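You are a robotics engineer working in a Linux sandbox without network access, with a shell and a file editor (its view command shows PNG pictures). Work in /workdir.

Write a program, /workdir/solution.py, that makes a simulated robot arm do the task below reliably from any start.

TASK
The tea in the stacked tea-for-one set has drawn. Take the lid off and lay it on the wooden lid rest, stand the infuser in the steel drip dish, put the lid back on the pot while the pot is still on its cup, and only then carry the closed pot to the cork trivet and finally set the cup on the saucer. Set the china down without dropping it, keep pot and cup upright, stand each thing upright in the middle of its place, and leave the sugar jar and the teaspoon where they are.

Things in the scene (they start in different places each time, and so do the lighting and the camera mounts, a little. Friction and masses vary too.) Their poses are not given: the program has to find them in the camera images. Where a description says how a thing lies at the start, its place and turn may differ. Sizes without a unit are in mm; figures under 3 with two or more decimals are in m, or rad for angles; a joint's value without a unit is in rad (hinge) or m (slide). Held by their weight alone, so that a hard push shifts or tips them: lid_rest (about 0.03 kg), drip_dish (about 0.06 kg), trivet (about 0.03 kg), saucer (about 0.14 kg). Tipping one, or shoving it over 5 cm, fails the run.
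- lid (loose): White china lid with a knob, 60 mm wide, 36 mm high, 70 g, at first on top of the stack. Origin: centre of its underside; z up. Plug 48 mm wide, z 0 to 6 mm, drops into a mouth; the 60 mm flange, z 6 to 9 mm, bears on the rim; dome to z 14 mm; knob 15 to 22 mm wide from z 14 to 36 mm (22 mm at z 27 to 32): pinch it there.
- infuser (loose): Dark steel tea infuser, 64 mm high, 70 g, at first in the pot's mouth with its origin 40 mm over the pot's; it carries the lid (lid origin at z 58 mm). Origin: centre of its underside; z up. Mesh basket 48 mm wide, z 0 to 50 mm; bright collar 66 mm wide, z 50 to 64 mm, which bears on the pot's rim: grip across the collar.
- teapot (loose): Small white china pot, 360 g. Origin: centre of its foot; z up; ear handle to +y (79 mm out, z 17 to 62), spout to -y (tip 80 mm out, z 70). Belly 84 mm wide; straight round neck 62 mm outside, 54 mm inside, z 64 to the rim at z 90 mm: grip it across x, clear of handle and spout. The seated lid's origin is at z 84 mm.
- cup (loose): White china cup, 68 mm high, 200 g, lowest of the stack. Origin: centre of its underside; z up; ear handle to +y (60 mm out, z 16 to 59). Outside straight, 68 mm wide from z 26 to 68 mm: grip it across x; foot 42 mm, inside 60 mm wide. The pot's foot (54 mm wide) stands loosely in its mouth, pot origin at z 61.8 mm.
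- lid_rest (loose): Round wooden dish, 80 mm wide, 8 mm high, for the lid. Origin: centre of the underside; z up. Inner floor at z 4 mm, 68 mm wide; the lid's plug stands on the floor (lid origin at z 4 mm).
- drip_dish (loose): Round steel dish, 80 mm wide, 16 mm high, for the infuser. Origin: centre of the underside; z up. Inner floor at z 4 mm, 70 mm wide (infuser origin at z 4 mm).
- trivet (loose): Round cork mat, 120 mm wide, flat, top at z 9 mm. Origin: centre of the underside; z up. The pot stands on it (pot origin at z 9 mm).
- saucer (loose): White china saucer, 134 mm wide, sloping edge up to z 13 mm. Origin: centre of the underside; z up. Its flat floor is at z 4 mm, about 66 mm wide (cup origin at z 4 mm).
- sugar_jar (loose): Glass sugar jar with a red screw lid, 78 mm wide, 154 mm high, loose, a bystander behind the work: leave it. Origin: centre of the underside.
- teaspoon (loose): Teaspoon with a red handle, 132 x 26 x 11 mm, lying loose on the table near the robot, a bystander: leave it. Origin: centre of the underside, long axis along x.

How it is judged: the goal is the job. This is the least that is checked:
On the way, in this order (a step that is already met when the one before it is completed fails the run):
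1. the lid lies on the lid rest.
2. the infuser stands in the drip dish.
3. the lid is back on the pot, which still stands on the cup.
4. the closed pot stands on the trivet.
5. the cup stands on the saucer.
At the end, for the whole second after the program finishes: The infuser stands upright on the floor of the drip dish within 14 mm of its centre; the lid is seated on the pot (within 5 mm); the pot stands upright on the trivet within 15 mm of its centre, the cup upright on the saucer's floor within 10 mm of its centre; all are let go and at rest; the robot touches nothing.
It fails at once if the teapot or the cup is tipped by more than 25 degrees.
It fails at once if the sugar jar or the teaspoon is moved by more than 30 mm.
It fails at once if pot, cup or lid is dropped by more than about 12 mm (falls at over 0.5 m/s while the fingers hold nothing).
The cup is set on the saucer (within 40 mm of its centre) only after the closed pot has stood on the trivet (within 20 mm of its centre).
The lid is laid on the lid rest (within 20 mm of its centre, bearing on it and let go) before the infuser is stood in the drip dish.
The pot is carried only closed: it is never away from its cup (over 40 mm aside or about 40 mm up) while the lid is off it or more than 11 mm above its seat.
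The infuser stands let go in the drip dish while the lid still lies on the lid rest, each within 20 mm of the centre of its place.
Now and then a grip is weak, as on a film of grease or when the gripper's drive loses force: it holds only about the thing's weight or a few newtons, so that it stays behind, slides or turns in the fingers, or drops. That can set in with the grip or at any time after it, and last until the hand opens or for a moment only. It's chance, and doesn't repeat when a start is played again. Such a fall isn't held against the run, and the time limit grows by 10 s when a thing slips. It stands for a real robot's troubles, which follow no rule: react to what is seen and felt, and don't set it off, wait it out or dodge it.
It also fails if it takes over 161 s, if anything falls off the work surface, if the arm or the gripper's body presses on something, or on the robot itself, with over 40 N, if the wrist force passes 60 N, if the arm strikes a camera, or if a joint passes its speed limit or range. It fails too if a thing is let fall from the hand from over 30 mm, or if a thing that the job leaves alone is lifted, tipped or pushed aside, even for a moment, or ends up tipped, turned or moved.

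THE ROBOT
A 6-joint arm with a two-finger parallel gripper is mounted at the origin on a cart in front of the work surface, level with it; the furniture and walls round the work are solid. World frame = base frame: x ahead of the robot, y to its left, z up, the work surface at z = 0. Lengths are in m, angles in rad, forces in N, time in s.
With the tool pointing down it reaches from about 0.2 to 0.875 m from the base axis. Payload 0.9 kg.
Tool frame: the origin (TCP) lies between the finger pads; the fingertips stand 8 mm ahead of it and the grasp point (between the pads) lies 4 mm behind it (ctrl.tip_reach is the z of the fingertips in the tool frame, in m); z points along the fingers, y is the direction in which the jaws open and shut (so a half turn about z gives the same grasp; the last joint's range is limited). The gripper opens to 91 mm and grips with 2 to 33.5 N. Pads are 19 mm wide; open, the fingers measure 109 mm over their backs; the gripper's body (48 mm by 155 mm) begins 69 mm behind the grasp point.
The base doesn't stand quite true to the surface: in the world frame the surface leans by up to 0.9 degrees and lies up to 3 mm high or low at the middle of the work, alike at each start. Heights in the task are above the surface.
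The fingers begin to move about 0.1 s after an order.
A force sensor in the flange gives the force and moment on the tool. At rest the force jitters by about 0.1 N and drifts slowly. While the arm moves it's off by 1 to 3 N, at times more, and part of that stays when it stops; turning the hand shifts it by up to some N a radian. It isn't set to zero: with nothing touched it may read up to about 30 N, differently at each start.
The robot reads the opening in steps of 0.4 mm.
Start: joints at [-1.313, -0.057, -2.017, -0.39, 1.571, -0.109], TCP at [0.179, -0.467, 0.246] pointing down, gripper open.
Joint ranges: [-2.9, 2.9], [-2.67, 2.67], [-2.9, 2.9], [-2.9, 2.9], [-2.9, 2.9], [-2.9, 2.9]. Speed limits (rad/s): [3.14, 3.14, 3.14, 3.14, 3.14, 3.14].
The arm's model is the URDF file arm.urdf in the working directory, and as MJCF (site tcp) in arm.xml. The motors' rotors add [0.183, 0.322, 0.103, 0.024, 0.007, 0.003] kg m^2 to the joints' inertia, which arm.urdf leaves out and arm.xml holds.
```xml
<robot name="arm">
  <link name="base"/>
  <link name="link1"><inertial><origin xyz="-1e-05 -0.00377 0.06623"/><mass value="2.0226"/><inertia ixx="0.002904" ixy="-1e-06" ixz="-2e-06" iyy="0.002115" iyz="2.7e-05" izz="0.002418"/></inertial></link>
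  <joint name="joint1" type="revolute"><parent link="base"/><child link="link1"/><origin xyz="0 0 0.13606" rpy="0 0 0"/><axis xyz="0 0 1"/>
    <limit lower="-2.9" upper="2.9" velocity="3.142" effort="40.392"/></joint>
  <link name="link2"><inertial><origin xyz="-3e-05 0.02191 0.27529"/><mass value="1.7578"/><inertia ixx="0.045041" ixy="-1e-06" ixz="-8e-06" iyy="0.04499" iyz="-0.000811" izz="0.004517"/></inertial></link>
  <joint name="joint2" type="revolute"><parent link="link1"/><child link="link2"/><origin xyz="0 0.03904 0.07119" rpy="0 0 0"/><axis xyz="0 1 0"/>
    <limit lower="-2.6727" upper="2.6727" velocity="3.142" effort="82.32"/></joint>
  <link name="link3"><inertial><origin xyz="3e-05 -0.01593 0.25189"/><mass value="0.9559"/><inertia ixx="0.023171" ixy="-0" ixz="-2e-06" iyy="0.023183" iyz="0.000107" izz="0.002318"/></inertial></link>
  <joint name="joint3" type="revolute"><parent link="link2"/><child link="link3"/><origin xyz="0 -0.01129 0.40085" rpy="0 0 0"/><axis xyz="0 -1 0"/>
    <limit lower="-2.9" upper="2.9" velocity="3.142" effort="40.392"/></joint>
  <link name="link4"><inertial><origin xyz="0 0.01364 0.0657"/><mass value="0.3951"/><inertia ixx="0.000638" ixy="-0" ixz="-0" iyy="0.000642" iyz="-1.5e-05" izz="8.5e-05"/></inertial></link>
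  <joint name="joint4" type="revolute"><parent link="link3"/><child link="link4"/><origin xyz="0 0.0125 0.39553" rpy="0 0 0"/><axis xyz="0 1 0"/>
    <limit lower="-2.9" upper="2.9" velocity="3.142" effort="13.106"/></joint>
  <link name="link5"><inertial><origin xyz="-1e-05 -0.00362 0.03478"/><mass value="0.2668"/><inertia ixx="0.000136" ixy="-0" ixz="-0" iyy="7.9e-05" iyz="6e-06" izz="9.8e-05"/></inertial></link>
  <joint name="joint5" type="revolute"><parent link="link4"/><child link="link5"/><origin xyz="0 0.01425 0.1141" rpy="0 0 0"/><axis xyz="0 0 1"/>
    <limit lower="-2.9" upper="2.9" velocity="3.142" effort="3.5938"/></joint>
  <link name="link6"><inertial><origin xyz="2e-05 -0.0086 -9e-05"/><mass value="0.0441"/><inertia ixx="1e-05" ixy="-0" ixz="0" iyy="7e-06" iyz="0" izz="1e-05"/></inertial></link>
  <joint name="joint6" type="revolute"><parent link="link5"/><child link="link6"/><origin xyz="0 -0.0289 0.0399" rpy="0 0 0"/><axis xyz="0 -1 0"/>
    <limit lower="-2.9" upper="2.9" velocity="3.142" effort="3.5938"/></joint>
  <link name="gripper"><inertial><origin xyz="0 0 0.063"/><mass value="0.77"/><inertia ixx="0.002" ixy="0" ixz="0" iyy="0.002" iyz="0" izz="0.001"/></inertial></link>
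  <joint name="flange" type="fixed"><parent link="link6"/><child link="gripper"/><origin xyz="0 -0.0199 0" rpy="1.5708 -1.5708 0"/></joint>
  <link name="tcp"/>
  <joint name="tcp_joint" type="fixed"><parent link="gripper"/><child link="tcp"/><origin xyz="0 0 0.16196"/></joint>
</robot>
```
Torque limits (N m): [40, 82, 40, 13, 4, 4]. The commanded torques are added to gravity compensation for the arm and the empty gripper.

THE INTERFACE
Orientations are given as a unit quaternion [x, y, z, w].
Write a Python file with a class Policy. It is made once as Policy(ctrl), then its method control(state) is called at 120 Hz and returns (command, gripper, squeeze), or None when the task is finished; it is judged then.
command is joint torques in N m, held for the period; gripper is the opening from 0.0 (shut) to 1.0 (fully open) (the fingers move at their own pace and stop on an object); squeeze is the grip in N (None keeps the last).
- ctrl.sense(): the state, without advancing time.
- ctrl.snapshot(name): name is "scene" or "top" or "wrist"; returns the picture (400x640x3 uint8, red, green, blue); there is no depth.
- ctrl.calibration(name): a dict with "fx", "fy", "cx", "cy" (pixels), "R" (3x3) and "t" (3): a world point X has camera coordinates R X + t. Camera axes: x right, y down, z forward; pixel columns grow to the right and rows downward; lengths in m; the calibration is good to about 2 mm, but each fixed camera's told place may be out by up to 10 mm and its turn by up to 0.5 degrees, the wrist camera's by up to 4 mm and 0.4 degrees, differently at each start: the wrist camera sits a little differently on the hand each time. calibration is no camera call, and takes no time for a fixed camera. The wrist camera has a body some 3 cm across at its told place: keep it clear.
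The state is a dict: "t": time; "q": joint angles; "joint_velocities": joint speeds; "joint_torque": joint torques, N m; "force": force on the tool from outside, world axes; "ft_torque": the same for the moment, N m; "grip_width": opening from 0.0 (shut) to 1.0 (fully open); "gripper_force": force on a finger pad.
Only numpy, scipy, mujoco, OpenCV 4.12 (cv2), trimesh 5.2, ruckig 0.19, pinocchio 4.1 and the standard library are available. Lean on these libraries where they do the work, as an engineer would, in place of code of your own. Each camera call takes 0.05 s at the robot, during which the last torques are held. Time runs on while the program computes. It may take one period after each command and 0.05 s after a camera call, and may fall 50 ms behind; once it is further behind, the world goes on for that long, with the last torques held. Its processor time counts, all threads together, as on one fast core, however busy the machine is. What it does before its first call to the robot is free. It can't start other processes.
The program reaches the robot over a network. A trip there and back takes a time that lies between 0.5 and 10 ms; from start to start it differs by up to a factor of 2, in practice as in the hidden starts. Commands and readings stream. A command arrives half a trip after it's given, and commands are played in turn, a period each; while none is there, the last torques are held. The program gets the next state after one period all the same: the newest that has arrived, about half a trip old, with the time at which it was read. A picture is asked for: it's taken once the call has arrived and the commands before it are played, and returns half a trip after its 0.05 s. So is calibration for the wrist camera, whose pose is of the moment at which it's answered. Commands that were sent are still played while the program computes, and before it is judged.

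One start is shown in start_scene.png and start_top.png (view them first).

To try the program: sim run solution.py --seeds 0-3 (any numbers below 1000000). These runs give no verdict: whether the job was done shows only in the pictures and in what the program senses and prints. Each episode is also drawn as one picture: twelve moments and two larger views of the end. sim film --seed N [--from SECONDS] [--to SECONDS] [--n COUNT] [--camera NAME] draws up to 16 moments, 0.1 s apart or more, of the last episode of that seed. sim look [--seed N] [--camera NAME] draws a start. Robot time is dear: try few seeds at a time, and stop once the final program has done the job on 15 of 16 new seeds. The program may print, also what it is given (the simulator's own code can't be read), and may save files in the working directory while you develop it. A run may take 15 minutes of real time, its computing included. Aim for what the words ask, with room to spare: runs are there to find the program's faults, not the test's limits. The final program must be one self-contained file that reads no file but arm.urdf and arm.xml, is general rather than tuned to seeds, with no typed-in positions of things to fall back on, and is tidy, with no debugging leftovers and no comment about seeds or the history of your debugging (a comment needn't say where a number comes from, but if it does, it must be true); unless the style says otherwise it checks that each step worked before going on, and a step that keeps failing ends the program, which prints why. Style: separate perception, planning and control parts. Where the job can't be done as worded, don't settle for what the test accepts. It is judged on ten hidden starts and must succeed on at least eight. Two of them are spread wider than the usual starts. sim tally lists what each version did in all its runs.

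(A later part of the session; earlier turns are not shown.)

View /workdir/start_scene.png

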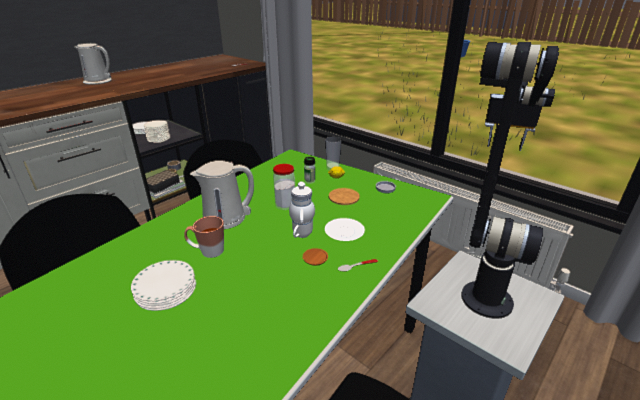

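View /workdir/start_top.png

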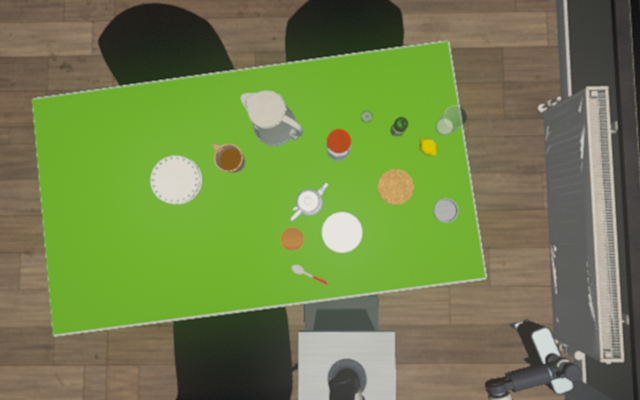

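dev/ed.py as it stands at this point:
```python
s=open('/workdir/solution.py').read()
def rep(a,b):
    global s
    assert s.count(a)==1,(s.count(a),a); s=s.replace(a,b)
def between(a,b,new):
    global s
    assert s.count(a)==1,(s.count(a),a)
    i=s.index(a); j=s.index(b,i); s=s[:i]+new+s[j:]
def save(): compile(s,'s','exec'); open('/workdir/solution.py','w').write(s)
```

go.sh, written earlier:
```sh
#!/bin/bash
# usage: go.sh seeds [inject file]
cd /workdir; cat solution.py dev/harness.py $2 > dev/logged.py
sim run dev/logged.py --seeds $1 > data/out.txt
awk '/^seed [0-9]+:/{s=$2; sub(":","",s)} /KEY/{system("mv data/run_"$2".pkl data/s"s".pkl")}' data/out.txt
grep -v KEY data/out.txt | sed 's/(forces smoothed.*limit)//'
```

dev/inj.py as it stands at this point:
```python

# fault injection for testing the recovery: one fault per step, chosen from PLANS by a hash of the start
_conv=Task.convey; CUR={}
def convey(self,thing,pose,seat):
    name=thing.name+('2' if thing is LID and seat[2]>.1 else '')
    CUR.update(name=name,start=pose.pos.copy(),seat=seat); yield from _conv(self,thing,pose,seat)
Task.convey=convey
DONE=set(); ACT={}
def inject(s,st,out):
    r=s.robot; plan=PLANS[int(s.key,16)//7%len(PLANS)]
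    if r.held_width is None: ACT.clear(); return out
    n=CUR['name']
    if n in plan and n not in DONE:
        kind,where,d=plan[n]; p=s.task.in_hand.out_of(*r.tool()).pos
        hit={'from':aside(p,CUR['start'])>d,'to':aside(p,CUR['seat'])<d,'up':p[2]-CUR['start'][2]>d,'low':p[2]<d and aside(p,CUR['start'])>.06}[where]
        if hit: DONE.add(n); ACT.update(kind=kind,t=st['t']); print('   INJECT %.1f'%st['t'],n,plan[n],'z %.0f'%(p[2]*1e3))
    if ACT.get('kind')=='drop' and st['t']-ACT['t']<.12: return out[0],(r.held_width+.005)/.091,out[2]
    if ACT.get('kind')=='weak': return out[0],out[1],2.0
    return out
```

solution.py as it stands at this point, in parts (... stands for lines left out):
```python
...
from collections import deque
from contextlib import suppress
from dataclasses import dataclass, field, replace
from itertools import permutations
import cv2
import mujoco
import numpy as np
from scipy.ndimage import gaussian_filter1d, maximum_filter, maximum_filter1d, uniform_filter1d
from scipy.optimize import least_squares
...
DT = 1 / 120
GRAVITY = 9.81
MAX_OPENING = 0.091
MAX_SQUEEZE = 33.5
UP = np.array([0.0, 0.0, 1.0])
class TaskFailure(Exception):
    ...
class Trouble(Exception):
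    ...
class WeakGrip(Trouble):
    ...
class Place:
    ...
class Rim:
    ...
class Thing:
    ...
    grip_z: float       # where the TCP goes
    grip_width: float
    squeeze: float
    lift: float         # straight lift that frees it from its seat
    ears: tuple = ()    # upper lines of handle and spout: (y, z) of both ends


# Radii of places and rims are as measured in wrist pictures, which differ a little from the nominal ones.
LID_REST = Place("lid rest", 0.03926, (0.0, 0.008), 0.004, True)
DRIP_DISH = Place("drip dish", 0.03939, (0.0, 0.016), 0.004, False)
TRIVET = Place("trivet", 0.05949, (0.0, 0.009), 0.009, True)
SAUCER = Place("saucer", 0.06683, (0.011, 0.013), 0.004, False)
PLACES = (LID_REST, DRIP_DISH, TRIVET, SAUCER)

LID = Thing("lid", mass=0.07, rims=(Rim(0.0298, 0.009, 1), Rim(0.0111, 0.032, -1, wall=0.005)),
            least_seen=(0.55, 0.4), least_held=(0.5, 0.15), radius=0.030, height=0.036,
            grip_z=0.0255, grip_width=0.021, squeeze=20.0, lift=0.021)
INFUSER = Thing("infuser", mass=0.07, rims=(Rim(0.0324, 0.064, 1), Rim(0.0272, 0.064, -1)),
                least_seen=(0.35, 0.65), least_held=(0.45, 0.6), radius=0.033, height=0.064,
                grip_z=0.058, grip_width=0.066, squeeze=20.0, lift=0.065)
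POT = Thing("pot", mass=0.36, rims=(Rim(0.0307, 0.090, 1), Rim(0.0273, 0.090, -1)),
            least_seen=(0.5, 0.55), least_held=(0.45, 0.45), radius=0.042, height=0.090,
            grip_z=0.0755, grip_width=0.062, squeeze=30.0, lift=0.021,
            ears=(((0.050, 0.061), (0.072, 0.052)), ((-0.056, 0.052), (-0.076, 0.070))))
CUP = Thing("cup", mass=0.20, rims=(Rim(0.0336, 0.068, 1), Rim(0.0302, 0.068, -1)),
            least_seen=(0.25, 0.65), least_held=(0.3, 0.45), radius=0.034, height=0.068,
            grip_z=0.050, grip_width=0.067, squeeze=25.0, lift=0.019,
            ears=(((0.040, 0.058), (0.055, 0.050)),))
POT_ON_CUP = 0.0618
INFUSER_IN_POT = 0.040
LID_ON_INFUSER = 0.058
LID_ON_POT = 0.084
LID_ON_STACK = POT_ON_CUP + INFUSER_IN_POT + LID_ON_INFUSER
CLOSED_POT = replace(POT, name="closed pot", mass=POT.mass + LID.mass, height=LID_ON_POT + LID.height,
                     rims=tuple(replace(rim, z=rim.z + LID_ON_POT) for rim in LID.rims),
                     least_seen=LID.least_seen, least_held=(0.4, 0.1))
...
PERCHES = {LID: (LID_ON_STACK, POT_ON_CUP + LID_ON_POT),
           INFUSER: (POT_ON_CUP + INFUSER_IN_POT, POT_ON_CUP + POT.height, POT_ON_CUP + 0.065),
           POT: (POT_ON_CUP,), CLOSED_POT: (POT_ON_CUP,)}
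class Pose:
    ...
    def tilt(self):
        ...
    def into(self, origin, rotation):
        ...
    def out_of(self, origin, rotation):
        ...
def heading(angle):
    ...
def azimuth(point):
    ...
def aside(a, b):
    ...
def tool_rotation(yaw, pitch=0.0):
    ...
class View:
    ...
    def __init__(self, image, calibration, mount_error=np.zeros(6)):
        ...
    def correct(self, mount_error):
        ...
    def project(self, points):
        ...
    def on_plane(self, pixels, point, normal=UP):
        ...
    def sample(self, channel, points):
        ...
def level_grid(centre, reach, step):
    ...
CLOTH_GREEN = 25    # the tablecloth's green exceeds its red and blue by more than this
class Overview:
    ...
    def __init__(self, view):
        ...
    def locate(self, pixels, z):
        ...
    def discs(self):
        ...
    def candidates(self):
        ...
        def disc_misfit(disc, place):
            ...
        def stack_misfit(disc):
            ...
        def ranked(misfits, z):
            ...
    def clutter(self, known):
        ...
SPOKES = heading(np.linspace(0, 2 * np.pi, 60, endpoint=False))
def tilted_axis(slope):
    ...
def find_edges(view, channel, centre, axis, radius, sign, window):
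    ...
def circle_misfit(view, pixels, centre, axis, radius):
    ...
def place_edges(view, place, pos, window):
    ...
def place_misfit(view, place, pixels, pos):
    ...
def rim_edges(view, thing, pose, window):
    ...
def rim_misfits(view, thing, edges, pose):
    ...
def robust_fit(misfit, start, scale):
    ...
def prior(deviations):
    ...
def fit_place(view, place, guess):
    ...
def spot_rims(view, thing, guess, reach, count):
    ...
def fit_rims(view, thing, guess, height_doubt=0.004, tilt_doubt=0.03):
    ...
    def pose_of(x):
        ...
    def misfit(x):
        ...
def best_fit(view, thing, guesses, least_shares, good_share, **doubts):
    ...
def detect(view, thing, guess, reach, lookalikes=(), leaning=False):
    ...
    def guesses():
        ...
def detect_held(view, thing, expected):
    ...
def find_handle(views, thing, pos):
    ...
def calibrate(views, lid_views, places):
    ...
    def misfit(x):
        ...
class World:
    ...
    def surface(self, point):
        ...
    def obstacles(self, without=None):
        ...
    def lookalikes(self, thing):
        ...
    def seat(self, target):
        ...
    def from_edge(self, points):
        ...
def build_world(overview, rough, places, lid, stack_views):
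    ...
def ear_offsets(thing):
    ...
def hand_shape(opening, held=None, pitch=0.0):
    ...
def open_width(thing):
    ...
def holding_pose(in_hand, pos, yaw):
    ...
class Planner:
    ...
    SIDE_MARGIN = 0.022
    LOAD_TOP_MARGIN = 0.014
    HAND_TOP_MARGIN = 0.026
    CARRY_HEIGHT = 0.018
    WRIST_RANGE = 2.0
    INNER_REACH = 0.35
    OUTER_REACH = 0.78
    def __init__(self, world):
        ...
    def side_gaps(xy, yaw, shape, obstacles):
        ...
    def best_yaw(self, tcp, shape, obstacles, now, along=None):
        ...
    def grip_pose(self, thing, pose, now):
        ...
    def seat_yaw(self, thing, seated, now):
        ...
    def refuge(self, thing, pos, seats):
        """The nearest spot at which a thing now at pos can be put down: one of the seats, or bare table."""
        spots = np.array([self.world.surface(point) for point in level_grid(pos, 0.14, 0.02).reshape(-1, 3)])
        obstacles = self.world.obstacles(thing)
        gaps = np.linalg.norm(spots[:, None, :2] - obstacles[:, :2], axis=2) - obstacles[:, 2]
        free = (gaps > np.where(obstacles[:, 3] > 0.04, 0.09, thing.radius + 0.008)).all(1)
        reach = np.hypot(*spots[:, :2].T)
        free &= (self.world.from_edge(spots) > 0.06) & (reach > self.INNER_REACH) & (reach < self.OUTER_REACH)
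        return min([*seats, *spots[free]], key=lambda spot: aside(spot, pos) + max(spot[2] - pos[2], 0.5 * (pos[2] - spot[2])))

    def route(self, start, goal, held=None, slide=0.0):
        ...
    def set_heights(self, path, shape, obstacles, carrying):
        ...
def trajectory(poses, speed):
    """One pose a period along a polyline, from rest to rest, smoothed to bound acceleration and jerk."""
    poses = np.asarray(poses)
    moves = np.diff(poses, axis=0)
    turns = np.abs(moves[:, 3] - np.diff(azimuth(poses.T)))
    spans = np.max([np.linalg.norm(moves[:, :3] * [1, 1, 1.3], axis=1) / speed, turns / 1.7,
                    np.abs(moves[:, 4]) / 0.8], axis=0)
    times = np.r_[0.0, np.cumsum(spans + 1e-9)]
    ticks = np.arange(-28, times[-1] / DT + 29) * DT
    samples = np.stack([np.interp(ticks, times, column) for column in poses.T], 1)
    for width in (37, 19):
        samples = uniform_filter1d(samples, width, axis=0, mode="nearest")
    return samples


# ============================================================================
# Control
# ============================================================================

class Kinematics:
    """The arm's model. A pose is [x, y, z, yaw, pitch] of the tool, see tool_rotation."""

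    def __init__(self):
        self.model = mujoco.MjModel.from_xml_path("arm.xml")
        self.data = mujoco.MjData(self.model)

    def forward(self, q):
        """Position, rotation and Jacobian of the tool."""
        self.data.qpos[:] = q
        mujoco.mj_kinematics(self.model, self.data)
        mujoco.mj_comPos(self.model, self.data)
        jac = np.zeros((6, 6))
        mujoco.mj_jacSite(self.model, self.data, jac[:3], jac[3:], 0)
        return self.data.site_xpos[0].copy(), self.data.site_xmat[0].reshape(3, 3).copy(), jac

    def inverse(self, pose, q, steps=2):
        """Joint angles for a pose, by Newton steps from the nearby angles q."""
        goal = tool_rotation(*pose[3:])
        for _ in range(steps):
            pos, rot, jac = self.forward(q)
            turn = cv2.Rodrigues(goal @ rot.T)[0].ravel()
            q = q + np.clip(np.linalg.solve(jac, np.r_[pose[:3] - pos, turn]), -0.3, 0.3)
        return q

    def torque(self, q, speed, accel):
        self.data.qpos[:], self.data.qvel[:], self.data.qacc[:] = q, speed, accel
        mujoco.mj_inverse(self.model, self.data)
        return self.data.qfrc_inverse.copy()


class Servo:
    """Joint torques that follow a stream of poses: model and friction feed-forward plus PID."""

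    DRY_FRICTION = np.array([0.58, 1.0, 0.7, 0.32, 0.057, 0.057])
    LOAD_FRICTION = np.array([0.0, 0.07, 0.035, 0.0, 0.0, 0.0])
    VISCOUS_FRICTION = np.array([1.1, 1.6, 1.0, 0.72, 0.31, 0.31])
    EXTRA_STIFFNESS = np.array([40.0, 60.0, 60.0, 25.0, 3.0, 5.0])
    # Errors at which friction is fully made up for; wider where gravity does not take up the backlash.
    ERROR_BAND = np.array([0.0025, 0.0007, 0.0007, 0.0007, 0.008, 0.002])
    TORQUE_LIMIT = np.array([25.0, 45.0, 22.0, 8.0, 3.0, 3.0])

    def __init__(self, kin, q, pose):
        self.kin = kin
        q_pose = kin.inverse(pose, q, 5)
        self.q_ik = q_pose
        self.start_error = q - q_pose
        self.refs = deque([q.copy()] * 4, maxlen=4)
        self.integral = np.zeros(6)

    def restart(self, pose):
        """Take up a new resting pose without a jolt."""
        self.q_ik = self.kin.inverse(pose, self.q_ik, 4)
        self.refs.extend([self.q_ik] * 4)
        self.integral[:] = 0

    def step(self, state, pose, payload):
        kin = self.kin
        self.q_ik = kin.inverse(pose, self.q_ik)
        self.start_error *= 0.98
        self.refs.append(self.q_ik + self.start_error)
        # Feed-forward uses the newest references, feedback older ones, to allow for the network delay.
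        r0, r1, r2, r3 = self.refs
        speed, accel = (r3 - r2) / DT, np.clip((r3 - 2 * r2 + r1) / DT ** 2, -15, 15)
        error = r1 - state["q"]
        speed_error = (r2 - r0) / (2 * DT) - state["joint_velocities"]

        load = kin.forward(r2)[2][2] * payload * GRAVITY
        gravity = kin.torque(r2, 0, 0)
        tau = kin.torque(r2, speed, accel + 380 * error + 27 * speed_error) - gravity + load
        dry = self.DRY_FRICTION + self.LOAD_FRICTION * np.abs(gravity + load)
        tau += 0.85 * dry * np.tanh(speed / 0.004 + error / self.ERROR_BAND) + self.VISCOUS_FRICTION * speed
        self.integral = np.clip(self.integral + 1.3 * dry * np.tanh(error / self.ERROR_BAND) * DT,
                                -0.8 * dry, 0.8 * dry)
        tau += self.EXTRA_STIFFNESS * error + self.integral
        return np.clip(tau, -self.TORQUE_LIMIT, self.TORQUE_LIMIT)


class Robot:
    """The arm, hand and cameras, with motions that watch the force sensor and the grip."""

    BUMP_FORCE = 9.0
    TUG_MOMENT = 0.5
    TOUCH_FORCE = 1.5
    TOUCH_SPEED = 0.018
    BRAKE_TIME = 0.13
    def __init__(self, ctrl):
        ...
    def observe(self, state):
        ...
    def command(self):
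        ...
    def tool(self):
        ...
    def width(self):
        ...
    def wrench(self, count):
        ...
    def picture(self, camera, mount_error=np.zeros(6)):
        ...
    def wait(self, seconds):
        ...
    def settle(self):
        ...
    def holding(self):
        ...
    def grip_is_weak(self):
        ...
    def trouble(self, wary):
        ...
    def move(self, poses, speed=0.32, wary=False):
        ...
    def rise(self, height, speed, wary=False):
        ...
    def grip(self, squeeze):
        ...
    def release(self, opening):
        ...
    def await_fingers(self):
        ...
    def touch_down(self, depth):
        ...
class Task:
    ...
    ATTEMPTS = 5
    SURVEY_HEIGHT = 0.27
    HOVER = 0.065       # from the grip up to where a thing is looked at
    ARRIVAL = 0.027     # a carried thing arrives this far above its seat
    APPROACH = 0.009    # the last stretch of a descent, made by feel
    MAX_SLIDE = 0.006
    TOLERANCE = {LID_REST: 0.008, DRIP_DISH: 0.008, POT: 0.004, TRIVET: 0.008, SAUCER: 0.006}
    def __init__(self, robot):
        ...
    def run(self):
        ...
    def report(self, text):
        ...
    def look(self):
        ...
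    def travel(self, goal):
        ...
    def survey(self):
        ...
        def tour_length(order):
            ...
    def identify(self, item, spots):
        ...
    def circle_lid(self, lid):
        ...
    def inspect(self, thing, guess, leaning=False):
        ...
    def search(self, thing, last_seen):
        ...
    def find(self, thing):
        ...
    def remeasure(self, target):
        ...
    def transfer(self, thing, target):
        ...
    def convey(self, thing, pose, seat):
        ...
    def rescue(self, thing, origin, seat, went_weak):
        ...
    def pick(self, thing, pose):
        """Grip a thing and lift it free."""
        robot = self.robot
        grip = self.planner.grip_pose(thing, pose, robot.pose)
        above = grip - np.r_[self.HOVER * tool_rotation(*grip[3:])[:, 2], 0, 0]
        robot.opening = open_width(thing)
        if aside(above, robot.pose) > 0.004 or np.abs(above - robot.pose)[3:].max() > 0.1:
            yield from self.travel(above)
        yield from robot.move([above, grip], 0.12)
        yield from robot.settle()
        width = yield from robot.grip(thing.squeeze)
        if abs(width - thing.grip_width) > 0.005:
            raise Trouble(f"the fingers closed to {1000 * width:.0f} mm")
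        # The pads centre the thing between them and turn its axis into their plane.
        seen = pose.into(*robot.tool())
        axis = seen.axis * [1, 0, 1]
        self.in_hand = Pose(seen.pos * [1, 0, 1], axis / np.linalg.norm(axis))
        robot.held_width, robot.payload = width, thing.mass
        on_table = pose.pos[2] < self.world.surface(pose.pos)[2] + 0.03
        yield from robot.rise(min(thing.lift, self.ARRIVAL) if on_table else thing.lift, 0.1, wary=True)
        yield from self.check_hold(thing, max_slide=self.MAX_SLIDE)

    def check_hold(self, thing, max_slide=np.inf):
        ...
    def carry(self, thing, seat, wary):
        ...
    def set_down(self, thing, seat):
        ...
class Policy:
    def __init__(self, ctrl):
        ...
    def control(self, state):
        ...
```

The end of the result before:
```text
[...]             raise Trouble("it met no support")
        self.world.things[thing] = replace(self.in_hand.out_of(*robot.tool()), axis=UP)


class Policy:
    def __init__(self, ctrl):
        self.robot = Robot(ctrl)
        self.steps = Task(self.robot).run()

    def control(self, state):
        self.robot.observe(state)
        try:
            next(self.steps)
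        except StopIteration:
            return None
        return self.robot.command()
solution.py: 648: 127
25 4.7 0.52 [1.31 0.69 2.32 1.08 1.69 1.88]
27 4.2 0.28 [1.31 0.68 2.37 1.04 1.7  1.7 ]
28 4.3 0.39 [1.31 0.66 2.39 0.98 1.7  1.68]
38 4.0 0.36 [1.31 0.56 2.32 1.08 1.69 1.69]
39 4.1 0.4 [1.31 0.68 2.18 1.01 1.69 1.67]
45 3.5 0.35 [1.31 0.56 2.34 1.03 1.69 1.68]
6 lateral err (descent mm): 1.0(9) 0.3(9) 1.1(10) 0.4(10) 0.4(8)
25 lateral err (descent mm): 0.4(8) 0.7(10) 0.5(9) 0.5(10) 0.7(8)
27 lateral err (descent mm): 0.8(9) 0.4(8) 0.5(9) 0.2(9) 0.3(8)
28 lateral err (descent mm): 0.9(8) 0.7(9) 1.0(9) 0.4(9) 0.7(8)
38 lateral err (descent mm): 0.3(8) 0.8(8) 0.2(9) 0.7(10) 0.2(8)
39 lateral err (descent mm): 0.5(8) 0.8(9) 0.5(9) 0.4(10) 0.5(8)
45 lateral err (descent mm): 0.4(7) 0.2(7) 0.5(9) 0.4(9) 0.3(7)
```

```bash
cd /workdir; python - <<'E'
import sys; sys.path.insert(0,'dev'); from ed import *
rep("TUG_MOMENT = 0.5","TUG_MOMENT = 0.65")
rep("return min([*seats, *spots[free]], key=lambda","return min([*seats, *spots[free]],\n                   key=lambda")
rep("# Radii of places and rims are as measured in wrist pictures, which differ a little from the nominal ones.","# Radii of places and rims are those that show in wrist pictures; they differ a little from the nominal ones.")
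rep("        # The pads centre the thing between them and turn its axis into their plane.\n","        # First guess, until the camera has checked it: the pads have centred the thing between them.\n")
rep("""        q_pose = kin.inverse(pose, q, 5)
        self.q_ik = q_pose
        self.start_error = q - q_pose
""","""        self.q_ik = kin.inverse(pose, q, 5)
        self.start_error = q - self.q_ik    # faded out over the first second
""")
rep("accel + 380 * error + 27 * speed_error)","accel + self.STIFFNESS * error + self.DAMPING * speed_error)")
rep("    EXTRA_STIFFNESS = np.array([40.0, 60.0, 60.0, 25.0, 3.0, 5.0])\n","    STIFFNESS, DAMPING = 380.0, 27.0    # per unit of inertia\n    EXTRA_STIFFNESS = np.array([40.0, 60.0, 60.0, 25.0, 3.0, 5.0])\n")
save()
E
sed -i "s/^    if ACT.get('kind')=='weak'/    if ACT.get('kind')=='blip' and st['t']-ACT['t']<.07: return out[0],out[1],2.0\n&/" dev/inj.py
echo "PLANS=[{'lid':('drop','to',.05),'infuser':('blip','from',.05),'lid2':('drop','to',.11),'closed pot':('weak','low',.03),'cup':('drop','to',.05)}]" > dev/planC.py
echo "PLANS=[{'lid':('drop','from',.001),'infuser':('weak','from',.06),'lid2':('blip','from',.03),'closed pot':('weak','up',.002),'cup':('blip','from',.05)}]" > dev/planD.py
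dev/go.sh 13-14 "dev/inj.py dev/planC.py"; dev/go.sh 15-16 "dev/inj.py dev/planD.py"
```

```text
seed 13: ran (99.28 s, 2.07 s of it while the program computed)
  peaks : {'wrist_N': 6.99, 'joint_speed': 0.57}
  printed:
       INJECT 19.2 lid ('drop', 'to', 0.05) z 27
    [ 19.4 s] Trouble with the lid: the grip went weak.
    [ 19.7 s] The lid could not be put down as planned: it is not seen in the hand.
    [ 25.7 s] The lid is on the lid rest, 7.5 mm off centre.
       INJECT 31.8 infuser ('blip', 'from', 0.05) z 168
    [ 31.9 s] Trouble with the infuser: the grip went weak.
    [ 37.4 s] The infuser is on the drip dish, 0.4 mm off centre.
       INJECT 47.3 lid2 ('drop', 'to', 0.11) z 157
    [ 47.5 s] Trouble with the lid: the grip went weak.
    [ 47.6 s] The lid could not be put down as planned: it is not seen in the hand.
    [ 64.7 s] The lid is on the pot, 0.3 mm off centre.
       INJECT 71.4 closed pot ('weak', 'low', 0.03) z 30
    [ 75.2 s] The closed pot is on the trivet, 3.7 mm off centre.
       INJECT 82.4 cup ('drop', 'to', 0.05) z 29
    [ 82.7 s] Trouble with the cup: the grip went weak.
    [ 82.9 s] The cup could not be put down as planned: it is not seen in the hand.
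    [ 97.7 s] The cup is on the saucer, 0.6 mm off centre.
    [ 97.7 s] The job is done.
    min model clearance {'empty': (3.7, 75.3, 0.131), 'load': (8.8, 59.0, 0.015)}
    mount [-2.7 -1.6 -1.8 -5.8 -0.8 -5.2] plane [ 0.9  2.6 -0.6]
seed 14: ran (91.34 s, 4.92 s of it while the program computed)
  peaks : {'wrist_N': 5.06, 'joint_speed': 0.6}
  printed:
       INJECT 16.3 lid ('drop', 'to', 0.05) z 181
    [ 16.6 s] Trouble with the lid: the grip went weak.
    [ 16.7 s] The lid could not be put down as planned: it is not seen in the hand.
    [ 24.3 s] The lid is on the lid rest, 0.7 mm off centre.
       INJECT 28.9 infuser ('blip', 'from', 0.05) z 167
    [ 29.1 s] Trouble with the infuser: the grip went weak.
    [ 34.7 s] The infuser is on the drip dish, 0.6 mm off centre.
       INJECT 43.8 lid2 ('drop', 'to', 0.11) z 141
    [ 44.0 s] Trouble with the lid: the grip went weak.
    [ 44.1 s] The lid could not be put down as planned: it is not seen in the hand.
    [ 62.6 s] The lid is on the pot, 1.2 mm off centre.
       INJECT 67.8 closed pot ('weak', 'low', 0.03) z 30
    [ 67.9 s] Trouble with the closed pot: the grip went weak.
    [ 72.3 s] The closed pot could not be put down as planned: it met no support.
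    [ 89.6 s] Giving up: the closed pot is nowhere to be found upright.
    min model clearance {'empty': (14.9, 63.7, 0.184), 'load': (2.2, 57.5, 0.154)}
    mount [-2.1 -1.9 -2.9  0.1  4.1 -0.5] plane [-1.6  7.4  4.2]
seed 13 drawn, picture: /workdir/pics/film_27_13.png
seed 14 drawn, picture: /workdir/pics/film_27_14.png
2 run
seed 15: ran (98.27 s, 1.04 s of it while the program computed)
  peaks : {'wrist_N': 6.15, 'joint_speed': 0.61}
  printed:
       INJECT 15.3 lid ('drop', 'from', 0.001) z 181
    [ 15.6 s] Trouble with the lid: the grip went weak.
    [ 15.9 s] The lid could not be put down as planned: it is not seen in the hand.
    [ 30.6 s] The lid is on the lid rest, 0.8 mm off centre.
       INJECT 36.8 infuser ('weak', 'from', 0.06) z 165
    [ 36.9 s] Trouble with the infuser: the grip went weak.
    [ 51.0 s] The infuser is on the drip dish, 0.8 mm off centre.
       INJECT 64.1 lid2 ('blip', 'from', 0.03) z 152
    [ 64.2 s] Trouble with the lid: the grip went weak.
    [ 71.0 s] The lid is on the pot, 0.5 mm off centre.
       INJECT 77.8 closed pot ('weak', 'up', 0.002) z 65
    [ 77.9 s] Trouble with the closed pot: the grip went weak.
    [ 87.4 s] The closed pot is on the trivet, 1.3 mm off centre.
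       INJECT 91.8 cup ('blip', 'from', 0.05) z 18
    [ 92.0 s] Trouble with the cup: the grip went weak.
    [ 96.7 s] The cup is on the saucer, 0.3 mm off centre.
    [ 96.7 s] The job is done.
    min model clearance {'empty': (-1.9, 60.0, 0.24), 'load': (-20.4, 38.0, 0.15)}
    mount [ 2.7 -0.   1.6  5.9  3.2  0.7] plane [-3.6  7.8 -0.7]
seed 16: ran (82.88 s, 0.27 s of it while the program computed)
  peaks : {'wrist_N': 5.78, 'joint_speed': 0.58}
  printed:
       INJECT 15.1 lid ('drop', 'from', 0.001) z 180
    [ 15.3 s] Trouble with the lid: the grip went weak.
    [ 28.3 s] The lid is on the lid rest, 0.7 mm off centre.
       INJECT 33.6 infuser ('weak', 'from', 0.06) z 164
    [ 33.7 s] Trouble with the infuser: the grip went weak.
    [ 46.7 s] The infuser is on the drip dish, 0.7 mm off centre.
       INJECT 52.7 lid2 ('blip', 'from', 0.03) z 22
    [ 52.8 s] Trouble with the lid: the grip went weak.
    [ 58.6 s] The lid is on the pot, 1.2 mm off centre.
       INJECT 61.4 closed pot ('weak', 'up', 0.002) z 63
    [ 61.5 s] Trouble with the closed pot: the grip went weak.
    [ 71.7 s] The closed pot is on the trivet, 1.9 mm off centre.
       INJECT 76.4 cup ('blip', 'from', 0.05) z 17
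    [ 76.5 s] Trouble with the cup: the grip went weak.
    [ 81.3 s] The cup is on the saucer, 0.8 mm off centre.
    [ 81.3 s] The job is done.
    min model clearance {'empty': (12.3, 71.7, 0.127), 'load': (-19.4, 34.7, 0.15)}
    mount [-0.4 -2.2  1.7  7.5  2.1 -0.7] plane [-7.5 12.3  1.8]
seed 15 drawn, picture: /workdir/pics/film_29_15.png
seed 16 drawn, picture: /workdir/pics/film_29_16.png
2 run
```

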